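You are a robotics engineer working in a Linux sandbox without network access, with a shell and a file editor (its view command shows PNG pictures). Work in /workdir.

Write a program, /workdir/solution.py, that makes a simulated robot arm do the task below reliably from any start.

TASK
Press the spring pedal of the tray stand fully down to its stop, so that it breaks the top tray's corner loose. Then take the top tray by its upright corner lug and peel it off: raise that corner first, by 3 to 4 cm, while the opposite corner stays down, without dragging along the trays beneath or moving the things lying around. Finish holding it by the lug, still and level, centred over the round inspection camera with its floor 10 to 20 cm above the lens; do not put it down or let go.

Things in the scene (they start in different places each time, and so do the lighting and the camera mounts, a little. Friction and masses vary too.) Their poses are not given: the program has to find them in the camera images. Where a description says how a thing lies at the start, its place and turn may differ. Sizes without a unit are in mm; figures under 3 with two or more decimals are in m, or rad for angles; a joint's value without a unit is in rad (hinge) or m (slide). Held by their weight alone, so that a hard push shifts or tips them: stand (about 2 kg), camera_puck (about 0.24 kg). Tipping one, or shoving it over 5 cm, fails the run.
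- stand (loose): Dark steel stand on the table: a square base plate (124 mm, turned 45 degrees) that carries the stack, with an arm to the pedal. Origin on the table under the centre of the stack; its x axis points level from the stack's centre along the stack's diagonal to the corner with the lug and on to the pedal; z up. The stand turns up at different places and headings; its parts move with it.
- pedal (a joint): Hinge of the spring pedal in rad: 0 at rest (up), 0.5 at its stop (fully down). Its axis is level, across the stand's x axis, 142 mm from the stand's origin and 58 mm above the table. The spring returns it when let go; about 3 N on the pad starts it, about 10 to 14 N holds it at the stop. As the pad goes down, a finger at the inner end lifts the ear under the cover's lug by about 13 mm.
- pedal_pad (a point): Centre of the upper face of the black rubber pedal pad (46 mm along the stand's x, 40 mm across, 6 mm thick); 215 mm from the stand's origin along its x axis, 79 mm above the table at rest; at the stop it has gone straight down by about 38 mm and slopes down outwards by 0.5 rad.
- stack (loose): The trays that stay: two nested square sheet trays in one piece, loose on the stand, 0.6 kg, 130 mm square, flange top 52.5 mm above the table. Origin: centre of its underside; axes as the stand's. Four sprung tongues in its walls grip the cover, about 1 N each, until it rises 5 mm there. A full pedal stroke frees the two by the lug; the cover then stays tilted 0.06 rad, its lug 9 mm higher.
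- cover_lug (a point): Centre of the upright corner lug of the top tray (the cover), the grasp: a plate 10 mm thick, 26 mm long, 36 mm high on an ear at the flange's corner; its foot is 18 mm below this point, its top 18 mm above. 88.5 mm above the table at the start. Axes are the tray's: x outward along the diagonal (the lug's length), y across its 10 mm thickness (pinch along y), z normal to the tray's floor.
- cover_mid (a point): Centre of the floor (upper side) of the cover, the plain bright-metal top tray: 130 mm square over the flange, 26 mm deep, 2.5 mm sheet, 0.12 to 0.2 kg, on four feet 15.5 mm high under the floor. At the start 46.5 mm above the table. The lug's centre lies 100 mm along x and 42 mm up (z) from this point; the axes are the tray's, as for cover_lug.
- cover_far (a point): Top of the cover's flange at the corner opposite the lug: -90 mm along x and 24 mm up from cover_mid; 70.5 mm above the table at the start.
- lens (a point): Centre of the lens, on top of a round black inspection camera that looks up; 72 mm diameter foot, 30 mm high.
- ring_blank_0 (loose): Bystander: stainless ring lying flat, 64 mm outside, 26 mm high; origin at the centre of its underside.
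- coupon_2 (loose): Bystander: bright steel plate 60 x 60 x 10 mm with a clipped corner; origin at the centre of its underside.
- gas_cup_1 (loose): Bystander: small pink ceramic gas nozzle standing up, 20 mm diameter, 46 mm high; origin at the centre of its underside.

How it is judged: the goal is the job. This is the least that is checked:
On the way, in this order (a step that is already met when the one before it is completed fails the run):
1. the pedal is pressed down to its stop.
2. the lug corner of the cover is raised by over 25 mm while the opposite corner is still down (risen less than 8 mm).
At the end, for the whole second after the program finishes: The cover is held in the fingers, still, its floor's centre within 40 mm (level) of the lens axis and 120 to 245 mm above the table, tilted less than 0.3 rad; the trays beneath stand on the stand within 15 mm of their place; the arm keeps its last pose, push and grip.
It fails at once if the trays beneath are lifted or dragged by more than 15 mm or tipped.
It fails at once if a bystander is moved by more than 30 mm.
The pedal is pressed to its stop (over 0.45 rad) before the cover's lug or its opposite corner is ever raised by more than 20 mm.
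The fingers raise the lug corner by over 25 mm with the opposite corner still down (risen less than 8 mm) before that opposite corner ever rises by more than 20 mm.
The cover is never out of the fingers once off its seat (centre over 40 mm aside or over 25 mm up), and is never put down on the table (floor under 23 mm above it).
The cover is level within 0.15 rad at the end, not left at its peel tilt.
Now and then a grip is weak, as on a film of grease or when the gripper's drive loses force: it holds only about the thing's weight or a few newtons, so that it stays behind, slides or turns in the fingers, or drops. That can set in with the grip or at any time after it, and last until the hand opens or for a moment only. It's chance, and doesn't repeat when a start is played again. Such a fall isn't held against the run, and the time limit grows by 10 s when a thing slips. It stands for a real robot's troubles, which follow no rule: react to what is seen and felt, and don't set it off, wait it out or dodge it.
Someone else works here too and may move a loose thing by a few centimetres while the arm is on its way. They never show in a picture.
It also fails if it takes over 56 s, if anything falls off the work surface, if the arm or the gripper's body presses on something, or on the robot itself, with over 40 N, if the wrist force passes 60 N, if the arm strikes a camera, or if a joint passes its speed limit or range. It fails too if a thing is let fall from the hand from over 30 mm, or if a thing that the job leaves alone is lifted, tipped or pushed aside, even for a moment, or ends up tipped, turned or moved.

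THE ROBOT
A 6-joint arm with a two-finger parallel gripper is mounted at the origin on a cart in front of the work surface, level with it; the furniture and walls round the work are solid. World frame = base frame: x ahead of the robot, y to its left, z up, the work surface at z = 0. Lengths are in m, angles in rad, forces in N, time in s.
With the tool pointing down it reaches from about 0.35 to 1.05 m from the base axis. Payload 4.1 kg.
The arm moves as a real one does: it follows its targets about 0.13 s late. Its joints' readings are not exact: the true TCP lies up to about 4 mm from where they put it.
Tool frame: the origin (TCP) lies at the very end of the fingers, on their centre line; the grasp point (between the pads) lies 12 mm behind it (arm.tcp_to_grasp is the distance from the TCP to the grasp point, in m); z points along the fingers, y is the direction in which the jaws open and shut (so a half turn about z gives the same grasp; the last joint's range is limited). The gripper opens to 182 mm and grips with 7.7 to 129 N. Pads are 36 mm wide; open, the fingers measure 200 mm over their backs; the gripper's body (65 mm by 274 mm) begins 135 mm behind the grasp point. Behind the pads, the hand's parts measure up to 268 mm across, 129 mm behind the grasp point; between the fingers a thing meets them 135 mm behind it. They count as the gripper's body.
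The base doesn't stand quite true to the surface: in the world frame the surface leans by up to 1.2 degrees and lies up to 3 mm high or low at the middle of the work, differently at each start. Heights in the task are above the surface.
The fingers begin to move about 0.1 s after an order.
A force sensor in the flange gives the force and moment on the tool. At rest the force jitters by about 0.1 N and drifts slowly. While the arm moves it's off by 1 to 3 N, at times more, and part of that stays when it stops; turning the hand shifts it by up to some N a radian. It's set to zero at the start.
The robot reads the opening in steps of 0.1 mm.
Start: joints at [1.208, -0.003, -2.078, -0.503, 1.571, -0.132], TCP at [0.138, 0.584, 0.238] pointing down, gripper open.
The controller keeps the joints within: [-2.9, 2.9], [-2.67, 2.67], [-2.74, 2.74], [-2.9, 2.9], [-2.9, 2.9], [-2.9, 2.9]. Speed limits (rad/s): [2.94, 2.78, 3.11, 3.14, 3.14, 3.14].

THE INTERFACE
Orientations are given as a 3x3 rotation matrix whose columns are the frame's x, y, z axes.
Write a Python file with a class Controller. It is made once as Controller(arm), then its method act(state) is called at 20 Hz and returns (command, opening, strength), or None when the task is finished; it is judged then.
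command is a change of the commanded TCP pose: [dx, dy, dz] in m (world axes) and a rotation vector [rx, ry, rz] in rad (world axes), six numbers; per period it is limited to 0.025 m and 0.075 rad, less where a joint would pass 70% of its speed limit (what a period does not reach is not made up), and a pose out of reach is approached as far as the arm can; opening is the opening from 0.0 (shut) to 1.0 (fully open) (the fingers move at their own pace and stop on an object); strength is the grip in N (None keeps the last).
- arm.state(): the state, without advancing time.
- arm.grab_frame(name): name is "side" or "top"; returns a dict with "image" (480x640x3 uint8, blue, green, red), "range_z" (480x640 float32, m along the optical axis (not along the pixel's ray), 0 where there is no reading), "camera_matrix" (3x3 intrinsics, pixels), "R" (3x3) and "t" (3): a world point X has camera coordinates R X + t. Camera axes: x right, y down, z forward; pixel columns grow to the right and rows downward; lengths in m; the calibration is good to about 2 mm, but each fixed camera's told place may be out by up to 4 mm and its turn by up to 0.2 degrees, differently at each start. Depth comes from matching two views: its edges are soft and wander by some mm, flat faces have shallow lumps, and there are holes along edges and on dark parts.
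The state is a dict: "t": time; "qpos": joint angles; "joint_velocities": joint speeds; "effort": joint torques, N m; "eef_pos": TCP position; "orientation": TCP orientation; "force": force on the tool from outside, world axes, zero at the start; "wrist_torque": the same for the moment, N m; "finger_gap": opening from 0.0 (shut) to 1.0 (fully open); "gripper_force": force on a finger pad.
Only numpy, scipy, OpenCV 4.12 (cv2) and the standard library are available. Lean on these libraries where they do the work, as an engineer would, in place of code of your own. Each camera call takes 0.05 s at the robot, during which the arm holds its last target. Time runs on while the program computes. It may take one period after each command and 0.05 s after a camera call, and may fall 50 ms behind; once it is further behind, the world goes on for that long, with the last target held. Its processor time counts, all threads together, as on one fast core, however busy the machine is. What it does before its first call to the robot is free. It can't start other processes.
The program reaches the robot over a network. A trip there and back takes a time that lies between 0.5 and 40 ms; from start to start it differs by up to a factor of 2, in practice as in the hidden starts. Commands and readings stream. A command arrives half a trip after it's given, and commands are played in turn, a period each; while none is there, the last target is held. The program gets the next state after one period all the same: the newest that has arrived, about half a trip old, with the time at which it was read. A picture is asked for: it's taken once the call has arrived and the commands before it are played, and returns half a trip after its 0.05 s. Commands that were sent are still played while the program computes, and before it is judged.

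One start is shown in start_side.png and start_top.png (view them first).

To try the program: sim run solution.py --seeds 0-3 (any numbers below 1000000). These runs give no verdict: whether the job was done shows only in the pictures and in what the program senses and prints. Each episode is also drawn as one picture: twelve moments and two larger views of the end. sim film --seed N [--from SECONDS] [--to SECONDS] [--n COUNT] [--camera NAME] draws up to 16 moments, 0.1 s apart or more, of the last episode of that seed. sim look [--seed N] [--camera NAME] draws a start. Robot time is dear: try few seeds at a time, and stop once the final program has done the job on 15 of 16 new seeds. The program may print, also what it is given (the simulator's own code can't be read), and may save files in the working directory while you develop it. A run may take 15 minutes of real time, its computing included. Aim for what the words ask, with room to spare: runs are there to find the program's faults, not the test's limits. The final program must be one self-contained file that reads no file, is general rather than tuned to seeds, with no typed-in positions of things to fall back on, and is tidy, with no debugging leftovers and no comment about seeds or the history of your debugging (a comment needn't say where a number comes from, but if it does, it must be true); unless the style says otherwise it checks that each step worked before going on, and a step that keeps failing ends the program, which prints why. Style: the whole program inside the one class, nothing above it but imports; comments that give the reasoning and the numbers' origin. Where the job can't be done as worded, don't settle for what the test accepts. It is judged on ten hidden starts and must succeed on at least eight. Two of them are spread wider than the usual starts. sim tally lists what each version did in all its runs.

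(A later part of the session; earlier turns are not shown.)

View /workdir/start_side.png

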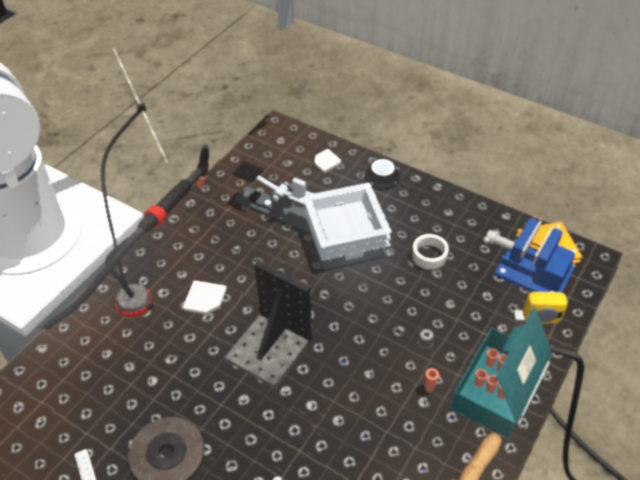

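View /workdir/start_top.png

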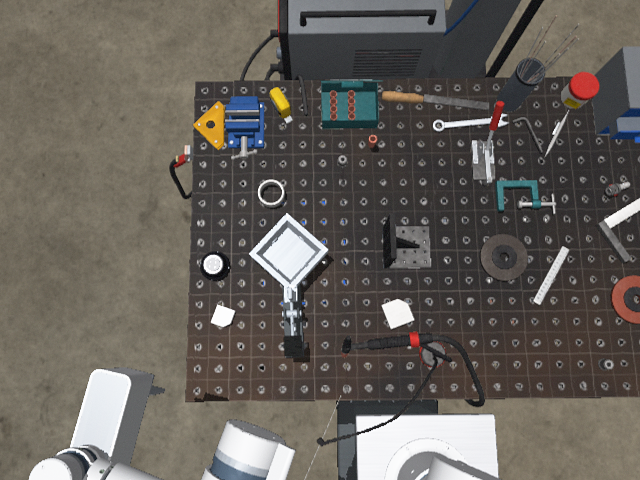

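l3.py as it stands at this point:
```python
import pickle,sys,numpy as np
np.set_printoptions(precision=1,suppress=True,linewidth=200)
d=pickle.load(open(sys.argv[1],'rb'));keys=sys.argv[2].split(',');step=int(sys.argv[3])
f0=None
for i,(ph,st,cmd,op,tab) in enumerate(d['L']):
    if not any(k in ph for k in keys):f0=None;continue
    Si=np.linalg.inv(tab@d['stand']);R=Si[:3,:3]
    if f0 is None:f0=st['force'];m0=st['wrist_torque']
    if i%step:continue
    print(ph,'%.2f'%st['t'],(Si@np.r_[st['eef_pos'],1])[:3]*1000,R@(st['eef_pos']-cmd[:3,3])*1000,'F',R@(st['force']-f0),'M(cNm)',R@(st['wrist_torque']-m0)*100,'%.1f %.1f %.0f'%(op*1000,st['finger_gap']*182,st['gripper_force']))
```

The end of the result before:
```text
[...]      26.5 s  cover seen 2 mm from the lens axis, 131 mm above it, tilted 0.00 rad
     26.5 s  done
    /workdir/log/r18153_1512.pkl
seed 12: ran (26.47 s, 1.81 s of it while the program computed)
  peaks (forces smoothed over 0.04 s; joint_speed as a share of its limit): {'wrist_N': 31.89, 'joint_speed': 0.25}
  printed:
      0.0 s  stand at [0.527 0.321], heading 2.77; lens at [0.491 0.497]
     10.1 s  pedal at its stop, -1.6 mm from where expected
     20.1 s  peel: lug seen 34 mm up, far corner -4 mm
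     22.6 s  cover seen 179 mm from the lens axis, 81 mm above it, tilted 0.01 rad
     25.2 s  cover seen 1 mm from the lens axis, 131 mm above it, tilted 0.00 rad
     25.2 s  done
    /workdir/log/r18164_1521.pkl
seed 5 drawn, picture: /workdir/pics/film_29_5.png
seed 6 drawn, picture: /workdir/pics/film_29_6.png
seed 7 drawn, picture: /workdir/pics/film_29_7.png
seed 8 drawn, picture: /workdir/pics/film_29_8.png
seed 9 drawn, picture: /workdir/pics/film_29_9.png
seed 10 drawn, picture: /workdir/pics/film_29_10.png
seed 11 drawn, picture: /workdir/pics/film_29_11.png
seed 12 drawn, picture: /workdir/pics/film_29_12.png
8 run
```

```bash
cd /workdir; cat > l4.py <<'E'
import pickle,sys,numpy as np,itertools
np.set_printoptions(precision=2,suppress=True,linewidth=200)
d=pickle.load(open(sys.argv[1],'rb'))
for ph,g in itertools.groupby(d['L'],lambda x:x[0]):
    g=list(g);st=g[-1][1];print('%.1f-%.1f'%(g[0][1]['t'],st['t']),ph,st['qpos'],'%.1f %.0f'%(st['finger_gap']*182,st['gripper_force']))
E
python3 l4.py log/r18112_1448.pkl; for f in r18102_1453 r18144_1488 r18112_1448; do python3 l3.py log/$f.pkl grip_lug/wait,peel 2 | head -14;echo; done;  python3 l3.py log/r18112_1448.pkl peel,present 4|head -50; python3 l3.py log/r18136_1497.pkl peel 3; sim tally
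```

View /workdir/pics/film_29_5.png

```text
0.0-4.3 press_pedal/move [ 0.52 -0.16 -2.52 -0.69  1.7  -1.74] 0.4 0
4.3-4.9 press_pedal/settle [ 0.53 -0.14 -2.53 -0.73  1.7  -1.73] 0.4 0
4.9-5.3 press_pedal/stroke_pedal/tare [ 0.53 -0.14 -2.53 -0.73  1.7  -1.73] 0.4 0
5.4-9.6 press_pedal/stroke_pedal [ 0.53  0.1  -2.59 -1.03  1.7  -1.73] 0.4 10
9.6-9.9 press_pedal/stroke_pedal/wait [ 0.53  0.1  -2.59 -1.04  1.7  -1.73] 0.4 14
9.9-10.8 press_pedal/move [ 0.53 -0.1  -2.55 -0.78  1.7  -1.73] 0.4 0
10.8-16.2 reach_lug/move [ 0.4  -0.02 -2.43 -0.87  1.57  0.69] 42.0 0
16.2-16.4 reach_lug/settle [ 0.4  -0.02 -2.42 -0.86  1.57  0.69] 42.0 0
16.4-16.9 grip_lug/feel_way/tare [ 0.4  -0.02 -2.42 -0.86  1.57  0.7 ] 42.0 0
16.9-18.4 grip_lug/feel_way/move [ 0.38  0.09 -2.42 -0.91  1.62  0.66] 42.0 0
18.5-18.6 grip_lug/settle [ 0.38  0.1  -2.42 -0.91  1.62  0.66] 42.0 0
18.7-18.8 grip_lug/tare [ 0.38  0.1  -2.42 -0.91  1.62  0.66] 42.0 0
18.9-20.1 grip_lug [ 0.38  0.1  -2.42 -0.91  1.62  0.66] 15.2 0
20.2-20.5 grip_lug/move [ 0.38  0.1  -2.42 -0.91  1.62  0.66] 14.0 0
20.6-21.5 grip_lug/settle [ 0.38  0.1  -2.42 -0.91  1.62  0.66] 14.0 0
21.5-22.1 grip_lug/wait [ 0.38  0.1  -2.42 -0.91  1.63  0.66] 10.0 5
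22.1-22.5 recover/release/wait [ 0.38  0.1  -2.42 -0.91  1.63  0.66] 41.0 0
22.5-23.2 recover/release/move [ 0.38 -0.   -2.38 -0.77  1.63  0.66] 42.0 0
23.2-24.0 recover/move [ 0.48 -0.36 -2.3  -0.37  1.6   0.76] 42.0 0
24.1-24.2 recover/settle [ 0.49 -0.4  -2.28 -0.33  1.59  0.78] 42.0 0
24.3-25.7 reach_lug/move [ 0.39 -0.08 -2.41 -0.8   1.59  0.68] 42.0 0
25.8-26.7 reach_lug/settle [ 0.39 -0.03 -2.43 -0.87  1.6   0.68] 42.0 0
26.8-26.9 grip_lug/feel_way/tare [ 0.39 -0.03 -2.43 -0.87  1.6   0.68] 42.0 0
26.9-28.4 grip_lug/feel_way/move [ 0.36  0.09 -2.43 -0.91  1.65  0.65] 42.0 0
28.5-28.6 grip_lug/settle [ 0.36  0.09 -2.43 -0.91  1.65  0.65] 42.0 0
28.7-28.9 grip_lug/tare [ 0.36  0.09 -2.42 -0.91  1.65  0.65] 42.0 0
28.9-30.2 grip_lug [ 0.36  0.09 -2.42 -0.91  1.65  0.65] 12.8 0
30.3-30.9 grip_lug/wait [ 0.36  0.09 -2.42 -0.91  1.65  0.65] 9.5 110
30.9-33.5 peel/peel [ 0.31  0.07 -2.3  -0.64  1.73  0.58] 9.5 110
33.6-33.6 peel/peel/check_cover [ 0.31  0.07 -2.3  -0.64  1.73  0.58] 9.5 110
33.8-35.6 present/present/carry/move [ 0.38 -0.05 -2.39 -0.76  1.61  0.67] 9.5 110
35.6-36.0 present/present/settle [ 0.4  -0.05 -2.41 -0.8   1.59  0.69] 9.5 110
36.1-36.1 present/present/check_cover [ 0.4  -0.05 -2.41 -0.8   1.59  0.69] 9.5 110
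36.6-37.8 present/present/carry/move [ 0.57 -0.03 -2.6  -1.21  1.36  0.83] 9.5 110
37.8-38.1 present/present/settle [ 0.58 -0.02 -2.6  -1.23  1.35  0.84] 9.5 110
38.2-38.2 present/present/check_cover [ 0.58 -0.02 -2.6  -1.23  1.35  0.84] 9.5 110
38.6-40.0 present/present/carry/move [ 0.78  0.02 -2.34 -0.97  1.3   1.04] 9.5 110
40.1-40.2 present/present/settle [ 0.79  0.03 -2.33 -0.96  1.3   1.05] 9.5 110
40.3-40.3 present/present/check_cover [ 0.79  0.03 -2.33 -0.96  1.3   1.05] 9.5 110
40.6-40.6  [ 0.79  0.03 -2.33 -0.96  1.3   1.05] 9.5 110
grip_lug/wait 16.74 [99.6 -1.6 88.9] [-0.2 -0.4  0.8] F [0. 0. 0.] M(cNm) [0. 0. 0.] 0.0 11.5 0
grip_lug/wait 16.84 [99.7 -1.9 88.9] [-0.1 -0.8  0.8] F [ 0.7  1.3 -0.5] M(cNm) [28.1 -1.5 -4.5] 0.0 9.9 30
grip_lug/wait 16.94 [99.7 -1.9 88.9] [-0.1 -0.8  0.8] F [-0.2  0.9 -0.5] M(cNm) [20.9 12.7 -4.8] 0.0 9.9 30
grip_lug/wait 17.04 [99.7 -2.  88.9] [-0.1 -0.8  0.8] F [-0.3 -0.5 -0.1] M(cNm) [-16.2   9.3  10.5] 0.0 9.9 24
grip_lug/wait 17.14 [99.7 -2.  88.9] [-0.2 -0.8  0.8] F [-0.4 -0.3 -0.2] M(cNm) [-15.1   9.1  10.9] 0.0 9.9 24
grip_lug/wait 17.24 [99.7 -2.  88.9] [-0.1 -0.8  0.8] F [-0.4 -0.1 -0. ] M(cNm) [-16.    9.1  10.8] 0.0 9.9 24
grip_lug/wait 25.95 [99.5 -0.  90.3] [-0.2 -0.5  0.8] F [0. 0. 0.] M(cNm) [0. 0. 0.] 0.0 11.5 0
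grip_lug/wait 26.05 [99.5 -0.3 90.3] [-0.2 -0.8  0.8] F [-0.6 -0.9  1.7] M(cNm) [-19.2  47.9  19.3] 0.0 10.0 30
grip_lug/wait 26.15 [99.5 -0.3 90.4] [-0.2 -0.8  0.8] F [-0.2 -0.7  2.1] M(cNm) [-19.5  45.2  18.7] 0.0 10.0 30
grip_lug/wait 26.25 [99.5 -0.3 90.4] [-0.2 -0.8  0.8] F [-0.5 -0.6  1.8] M(cNm) [-19.7  44.9  19.4] 0.0 10.0 30
grip_lug/wait 26.35 [99.5 -0.4 90.4] [-0.2 -0.8  0.9] F [-1.1 -1.4  4.1] M(cNm) [-42.1  53.7  25.2] 0.0 9.5 110
grip_lug/wait 26.45 [99.5 -0.4 90.4] [-0.2 -0.8  0.9] F [-1.2 -1.9  4.3] M(cNm) [-41.7  51.   23.5] 0.0 9.5 110
peel/peel 26.55 [99.5 -0.4 90.4] [-0.2 -0.8  0.5] F [-1.  -1.3  4.4] M(cNm) [-42.3  51.1  22.3] 0.0 9.5 110
peel/peel 26.65 [99.5 -0.4 90.4] [-0.2 -0.8 -0.3] F [-1.3 -1.6  4.2] M(cNm) [-41.3  51.   24.3] 0.0 9.5 110

grip_lug/wait 16.81 [99.4 -0.2 89.1] [-0.6 -0.5  1. ] F [-0.2 -0.6 -0.1] M(cNm) [ 2.7 -0.2 -0.4] 0.0 10.4 0
grip_lug/wait 16.91 [99.4 -0.2 89.1] [-0.6 -0.5  1. ] F [-0.3  0.  -0.3] M(cNm) [19.6 -0.4 -3.6] 0.0 9.9 30
grip_lug/wait 17.01 [99.4 -0.2 89.1] [-0.6 -0.5  1. ] F [-0.4  0.  -0. ] M(cNm) [18.  -1.9 -3.9] 0.0 9.9 30
grip_lug/wait 17.11 [99.4 -0.2 89.1] [-0.6 -0.5  1. ] F [-0.4  0.2  0.1] M(cNm) [18.1 -0.2 -5.1] 0.0 9.9 28
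grip_lug/wait 17.21 [99.4 -0.2 89.1] [-0.6 -0.5  1. ] F [-0.4  0.  -0.1] M(cNm) [17.  -0.7 -5.1] 0.0 9.9 28
grip_lug/wait 17.31 [99.4 -0.2 89.1] [-0.6 -0.5  1. ] F [-0.5 -0.   0.1] M(cNm) [18.8 -0.2 -5. ] 0.0 9.9 28
grip_lug/wait 25.76 [99.3  0.4 89.9] [-0.5 -0.5  1. ] F [ 0.5 -0.   0.7] M(cNm) [-11.8 -11.7   2.1] 0.0 10.4 0
grip_lug/wait 25.86 [99.3  0.4 89.9] [-0.5 -0.5  1. ] F [1.1 0.  2.8] M(cNm) [ 0.2 -7.7  9. ] 0.0 9.9 30
grip_lug/wait 25.96 [99.3  0.4 89.9] [-0.5 -0.5  1. ] F [0.9 0.1 2.6] M(cNm) [ 1.  -8.8 11.7] 0.0 9.9 30
grip_lug/wait 26.06 [99.3  0.4 89.9] [-0.5 -0.5  1. ] F [1.2 0.2 3.5] M(cNm) [  3.4 -14.    7.3] 0.0 9.5 110
grip_lug/wait 26.16 [99.3  0.4 89.9] [-0.6 -0.5  1. ] F [1.5 0.1 3.5] M(cNm) [  2.9 -12.9   7.2] 0.0 9.5 110
grip_lug/wait 26.26 [99.3  0.4 89.9] [-0.5 -0.5  1. ] F [ 0.9 -0.2  3.5] M(cNm) [  3.8 -11.5   6.4] 0.0 9.5 110
peel/peel 26.36 [99.3  0.4 89.9] [-0.6 -0.5  0.2] F [1.2 0.1 3.5] M(cNm) [  1.9 -13.8   5.6] 0.0 9.5 110
peel/peel 26.46 [99.3  0.4 89.9] [-0.6 -0.5 -0.5] F [1.2 0.2 3.4] M(cNm) [  3.5 -12.9   7.1] 0.0 9.5 110

grip_lug/wait 21.52 [99.2  1.3 89. ] [-1.1  0.   0.9] F [0. 0. 0.] M(cNm) [0. 0. 0.] 0.0 14.0 0
grip_lug/wait 21.62 [99.8  0.8 89. ] [-0.5 -0.4  0.9] F [ 0.4  0.1 -0.1] M(cNm) [ 1.  -2.8  0.7] 0.0 14.0 0
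grip_lug/wait 21.72 [100.2   0.4  89. ] [-0.2 -0.8  0.9] F [-0.6 -0.3 -0.4] M(cNm) [ 0.4 33.4  0.8] 0.0 9.9 30
grip_lug/wait 21.82 [100.2   0.4  89. ] [-0.1 -0.9  0.9] F [-0.8 -0.1 -0.6] M(cNm) [ 2.8 41.5  1. ] 0.0 9.9 30
grip_lug/wait 21.92 [100.2   0.4  89. ] [-0.1 -0.9  0.9] F [ 0.2 -0.9 -0.6] M(cNm) [-18.5   3.7   7.7] 0.0 10.0 15
grip_lug/wait 22.02 [100.2   0.4  89. ] [-0.1 -0.9  0.9] F [ 0.1 -1.1 -0.5] M(cNm) [-16.3   2.6   6.2] 0.0 10.0 5
grip_lug/wait 30.35 [100.2   0.8  90.1] [-0.1 -0.5  0.8] F [ 0.8 -0.1  0.2] M(cNm) [-1.3 -7.9  8. ] 0.0 10.4 4
grip_lug/wait 30.45 [100.1   0.8  90.1] [-0.1 -0.5  0.8] F [ 0.5 -0.8  2.8] M(cNm) [-1.4  1.8  7. ] 0.0 10.0 30
grip_lug/wait 30.55 [100.2   0.8  90. ] [-0.  -0.5  0.8] F [ 0.  -0.4 -1. ] M(cNm) [-7.9  1.  10.8] 0.0 9.9 30
grip_lug/wait 30.65 [100.2   0.8  90.1] [-0.1 -0.5  0.8] F [-0.  -0.3 -0.3] M(cNm) [ 0.6 -6.3  5.4] 0.0 9.5 110
grip_lug/wait 30.75 [100.2   0.8  90.1] [-0.1 -0.5  0.8] F [-0.  -0.3  0. ] M(cNm) [ 1.7 -6.7  4.4] 0.0 9.5 110
grip_lug/wait 30.85 [100.2   0.8  90.1] [-0.1 -0.5  0.8] F [ 0.2 -0.4 -0. ] M(cNm) [ 0.9 -7.1  4.3] 0.0 9.5 110
peel/peel 30.95 [100.2   0.8  90.1] [-0.1 -0.5  0. ] F [ 0.2 -0.2 -0.2] M(cNm) [ 1.8 -6.4  5.1] 0.0 9.5 110
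peel/peel 31.05 [100.2   0.8  90.1] [-0.1 -0.5 -0.7] F [ 0.  -0.2 -0.4] M(cNm) [ 0.8 -7.8  5.2] 0.0 9.5 110

peel/peel 31.05 [100.2   0.8  90.1] [-0.1 -0.5 -0.7] F [-0.   0.1 -0.2] M(cNm) [-2.2  0.4  0.7] 0.0 9.5 110
peel/peel 31.25 [100.2   0.8  90.1] [ 0.  -0.5 -2.4] F [ 0.  -0.4 -0.2] M(cNm) [-2.7  2.3  0.4] 0.0 9.5 110
peel/peel 31.45 [99.8  0.5 92.6] [-0.2 -1.  -1.5] F [-1.3  0.5 -2.4] M(cNm) [ 4.4 28.2 -0.3] 0.0 9.5 110
peel/peel 31.65 [99.6  0.8 95.1] [ 0.1 -0.9 -0.5] F [-1.3  1.  -3. ] M(cNm) [ 6.9 33.9  3.3] 0.0 9.5 110
peel/peel 31.85 [99.2  1.1 96.5] [ 0.6 -0.6 -1.1] F [-1.1  0.1 -2.5] M(cNm) [-11.   31.5   2.9] 0.0 9.5 110
peel/peel 32.05 [98.4  1.2 98.8] [ 0.9 -0.4 -1.9] F [-0.9  0.9 -1.9] M(cNm) [ 5.3 25.7 -1. ] 0.0 9.5 110
peel/peel 32.25 [ 97.3   1.3 101.7] [ 1.1 -0.3 -2.2] F [-1.1  0.3 -2.8] M(cNm) [16.8 21.9 -5.7] 0.0 9.5 110
peel/peel 32.45 [ 96.    1.2 105.1] [ 1.  -0.5 -2. ] F [-0.6  0.5 -2.6] M(cNm) [17.2 23.4 -4.3] 0.0 9.5 110
peel/peel 32.65 [ 94.8   1.1 108.2] [ 0.8 -0.6 -1.5] F [-0.8  0.9 -3. ] M(cNm) [16.  30.6 -6. ] 0.0 9.5 110
peel/peel 32.85 [ 93.8   1.2 110.8] [ 0.6 -0.6 -1. ] F [-1.4  0.8 -4.1] M(cNm) [20.5 38.6 -7. ] 0.0 9.5 110
peel/peel 33.05 [ 93.    1.3 112.7] [ 0.3 -0.5 -0.3] F [-1.3  0.6 -3.3] M(cNm) [15.  38.5 -7.3] 0.0 9.5 110
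peel/peel 33.25 [ 92.4   1.3 114. ] [-0.1 -0.6  0.6] F [-2.2  0.4 -3.1] M(cNm) [ 16.8  47.8 -11.1] 0.0 9.5 110
peel/peel 33.45 [ 92.4   1.3 114.3] [-0.2 -0.6  1.2] F [-1.8  0.4 -3.4] M(cNm) [15.9 46.6 -9.4] 0.0 9.5 110
present/present/carry/move 33.77 [ 92.4   1.3 114.3] [-0.2 -0.6  1.1] F [-1.9  0.8 -3.3] M(cNm) [18.8 47.3 -9.4] 0.0 9.5 110
present/present/carry/move 33.98 [ 92.6   1.5 114.1] [ 0.1 -0.3 -4.2] F [-2.2  0.3 -2. ] M(cNm) [ 4.1 59.  -9.4] 0.0 9.5 110
present/present/carry/move 34.17 [ 93.2   1.8 119. ] [ 0.7  0.1 -9.3] F [-1.6  0.6 -2.9] M(cNm) [15.4 45.2 -8.2] 0.0 9.5 110
present/present/carry/move 34.38 [ 92.5   1.  130.5] [ 0.  -0.4 -8.9] F [-1.   1.1 -3.6] M(cNm) [27.3 49.6 -7. ] 0.0 9.5 110
present/present/carry/move 34.58 [ 92.2   0.6 141.6] [-0.2 -0.7 -5.6] F [-1.6  0.4 -3.7] M(cNm) [14.9 45.1 -7.2] 0.0 9.5 110
present/present/carry/move 34.77 [ 92.2   0.4 148.8] [-0.3 -0.9 -0.4] F [-0.9  1.  -3. ] M(cNm) [20.  39.3 -4.6] 0.0 9.5 110
present/present/carry/move 34.98 [ 92.    0.2 150.9] [-2.2 -0.9  2.8] F [-0.2  0.6 -4.3] M(cNm) [28.1 27.7 -4.5] 0.0 9.5 110
present/present/carry/move 35.17 [ 88.2   1.  152. ] [-9.2  0.1  6. ] F [-1.5  0.6 -3.8] M(cNm) [21.3 30.6 -7.9] 0.0 9.5 110
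present/present/carry/move 35.38 [ 92.4   1.  149.3] [-7.9  0.4  5.2] F [ 0.5  0.4 -2.4] M(cNm) [12.8  4.3 -3.5] 0.0 9.5 110
present/present/carry/move 35.58 [ 96.3   0.7 146.9] [-5.2  0.2  3.7] F [ 1.3  1.1 -1.9] M(cNm) [  8.6 -17.1  -4. ] 0.0 9.5 110
present/present/settle 35.77 [ 99.5   0.5 144.9] [-2.  -0.   1.7] F [ 1.1  0.6 -2.5] M(cNm) [  7.6 -25.1  -1.1] 0.0 9.5 110
present/present/settle 35.98 [100.5  -0.1 144.7] [-1.  -0.6  1.4] F [ 0.6  0.2 -2.2] M(cNm) [  5.  -19.8  -2.6] 0.0 9.5 110
present/present/carry/move 36.63 [101.4  -0.  144.1] [-0.3 -0.5  0.7] F [-0.1  0.  -2.7] M(cNm) [  4.3 -16.   -5.4] 0.0 9.5 110
present/present/carry/move 36.83 [101.3  -0.  144.1] [-2.4 -0.5  0.4] F [ 0.1  0.5 -2.6] M(cNm) [  7.5 -18.6  -3.1] 0.0 9.5 110
present/present/carry/move 37.03 [103.5  -0.  144.7] [-3.5 -0.4  0.2] F [ 0.7  1.  -1.8] M(cNm) [ 11.4 -28.5  -2.5] 0.0 9.5 110
present/present/carry/move 37.23 [107.   -0.1 145.6] [-4.  -0.4  0.2] F [ 1.8  1.  -0.8] M(cNm) [  6.9 -54.2  -0.4] 0.0 9.5 110
present/present/carry/move 37.43 [110.8  -0.8 148.7] [-3.8 -0.9  2.6] F [ 2.6  0.9 -1.2] M(cNm) [  4.1 -77.5   1.2] 0.0 9.5 110
present/present/carry/move 37.63 [114.6  -1.1 150.4] [-2.4 -1.3  3.7] F [ 3.2  0.8 -1.9] M(cNm) [  8.1 -97.1  -1.1] 0.0 9.5 110
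present/present/settle 37.83 [117.4  -1.  149.8] [-0.1 -1.1  3. ] F [ 3.4  0.6 -2.1] M(cNm) [   8.7 -108.6    0.6] 0.0 9.5 110
present/present/settle 38.03 [117.6  -0.7 148.3] [ 0.1 -0.8  1.5] F [ 2.9  0.2 -1.8] M(cNm) [   3.9 -104.8    1.8] 0.0 9.5 110
present/present/carry/move 38.62 [117.5  -0.5 147.6] [-0.1 -0.2  0.6] F [ 3.   0.3 -1.8] M(cNm) [   4.8 -108.     2. ] 0.0 9.5 110
present/present/carry/move 38.82 [118.   -0.8 147.6] [-2.1  7.9 -2.7] F [ 2.5  1.4 -2. ] M(cNm) [  12.4 -104.1    1.4] 0.0 9.5 110
present/present/carry/move 39.02 [122.8  -7.7 148.1] [-2.6 19.3 -9.1] F [ 2.9  1.9 -3. ] M(cNm) [  18.1 -111.1   -2.7] 0.0 9.5 110
present/present/carry/move 39.22 [126.4 -30.1 158.7] [-6.1 21.7 -8.1] F [ 3.3  1.2 -1.7] M(cNm) [  12.5 -108.3    1.6] 0.0 9.5 110
present/present/carry/move 39.42 [133.5 -55.9 169.4] [-6.7 22.4 -7.6] F [ 2.6  1.9 -2.1] M(cNm) [   8.9 -106.6    0.8] 0.0 9.5 110
present/present/carry/move 39.62 [141.2 -82.3 179.1] [-5.9 19.5 -6.9] F [ 3.   0.3 -1.5] M(cNm) [  11.5 -113.8    5.8] 0.0 9.5 110
present/present/carry/move 39.82 [ 147.7 -105.   187.7] [-4.  13.  -4.5] F [ 3.6  0.6 -2.3] M(cNm) [   3.7 -110.1    3. ] 0.0 9.5 110
present/present/carry/move 40.02 [ 152.  -119.8  193.4] [-1.3  3.9 -1. ] F [ 3.8  0.2 -1.1] M(cNm) [   0.3 -112.6    6.4] 0.0 9.5 110
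present/present/settle 40.22 [ 153.4 -124.2  195. ] [ 0.  -0.5  0.7] F [ 2.9  0.9 -1.6] M(cNm) [   5.4 -111.3    3.1] 0.0 9.5 110
peel/peel 16.30 [100.2  -0.1  88.9] [-0.  -0.5  0.4] F [0. 0. 0.] M(cNm) [0. 0. 0.] 0.0 9.5 110
peel/peel 16.45 [100.2  -0.1  88.9] [-0.  -0.5 -0.7] F [ 0.5  0.2 -0. ] M(cNm) [ 1.9 -0.8  0.4] 0.0 9.5 110
peel/peel 16.60 [100.2  -0.1  88.9] [ 0.  -0.5 -2. ] F [ 0.2 -0.1 -0. ] M(cNm) [ 0.8 -0.8  1.2] 0.0 9.5 110
peel/peel 16.75 [100.1  -0.2  89.3] [ 0.1 -0.6 -3.1] F [ 0.6  0.4 -1.9] M(cNm) [  2.7 -28.5   0.1] 0.0 9.5 110
peel/peel 16.90 [100.1  -0.3  91.7] [ 0.4 -0.7 -2.2] F [ 1.3  0.4 -1.8] M(cNm) [  2.9 -31.5   0.9] 0.0 9.5 110
peel/peel 17.05 [99.6 -0.5 94.3] [ 0.5 -1.1 -0.8] F [ 1.6 -0.8 -2.4] M(cNm) [-13.6 -11.9   2.9] 0.0 9.5 110
peel/peel 17.20 [98.9 -0.2 95.8] [ 0.2 -0.9 -0.5] F [ 0.9 -0.5 -1.8] M(cNm) [-27.9   3.8   7.1] 0.0 9.5 110
peel/peel 17.35 [98.7  0.2 96.9] [ 0.6 -0.4 -1.5] F [ 0.6 -0.6 -2.1] M(cNm) [-26.7   5.6   5.9] 0.0 9.5 110
peel/peel 17.50 [98.2  0.2 98.7] [ 1.  -0.3 -2.1] F [ 0.7 -0.5 -3. ] M(cNm) [-30.1  10.1   7.9] 0.0 9.5 110
peel/peel 17.65 [ 97.3  -0.  101.2] [ 1.  -0.4 -2.2] F [ 0.8 -0.4 -2.5] M(cNm) [-25.6  11.4   8.5] 0.0 9.5 110
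peel/peel 17.80 [ 96.3  -0.1 103.8] [ 1.  -0.5 -2.1] F [ 0.2 -1.  -2.4] M(cNm) [-27.1  14.4  10.4] 0.0 9.5 110
peel/peel 17.95 [ 95.4  -0.2 106.3] [ 0.9 -0.5 -1.9] F [ 0.4  0.4 -1.8] M(cNm) [-28.2  19.1  11.4] 0.0 9.5 110
peel/peel 18.10 [ 94.5  -0.2 108.7] [ 0.8 -0.5 -1.4] F [ 1.2 -0.5 -2.5] M(cNm) [-26.9  26.1   7.2] 0.0 9.5 110
peel/peel 18.25 [ 93.6  -0.2 111. ] [ 0.5 -0.6 -0.5] F [ 0.8 -0.6 -2.2] M(cNm) [-27.7  25.8   9.8] 0.0 9.5 110
peel/peel 18.40 [ 92.9  -0.3 113. ] [ 0.1 -0.8  0.8] F [ 0.6 -0.6 -1.8] M(cNm) [-24.9  25.8   8.7] 0.0 9.5 110
peel/peel 18.55 [ 92.3  -0.4 114.5] [-0.3 -0.9  2.1] F [ 1.  -0.  -2.7] M(cNm) [-27.9  30.    9.7] 0.0 9.5 110
peel/peel 18.70 [ 92.1  -0.4 115.3] [-0.8 -1.1  3.4] F [ 0.8 -0.2 -2.6] M(cNm) [-27.8  30.8   9.8] 0.0 9.5 110
peel/peel 18.85 [ 92.3  -0.2 114.2] [-0.6 -0.9  2.7] F [ 1.2 -0.4 -2.2] M(cNm) [-26.   30.6   9.4] 0.0 9.5 110
peel/peel/check_cover 19.00 [ 92.6   0.  112.9] [-0.2 -0.7  1.3] F [ 1.2  0.  -2. ] M(cNm) [-25.7  30.3   6.3] 0.0 9.5 110
version 1, cap.py: 16 runs, on seeds 0-15; peak wrist force 0 N, highest fall 0 mm, largest shift of a thing to be left alone 0 mm
version 2, proto.py: 1 runs, on seeds 0; peak wrist force 30 N, highest fall 0 mm, largest shift of a thing to be left alone 1 mm
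version 3, dev.py: 4 runs, on seeds 1-4; peak wrist force 34 N, highest fall 0 mm, largest shift of a thing to be left alone 3 mm
version 4, dev.py: 8 runs, on seeds 5-12; peak wrist force 37 N, highest fall 0 mm, largest shift of a thing to be left alone 4 mm
The program as it stands hasn't run.
```

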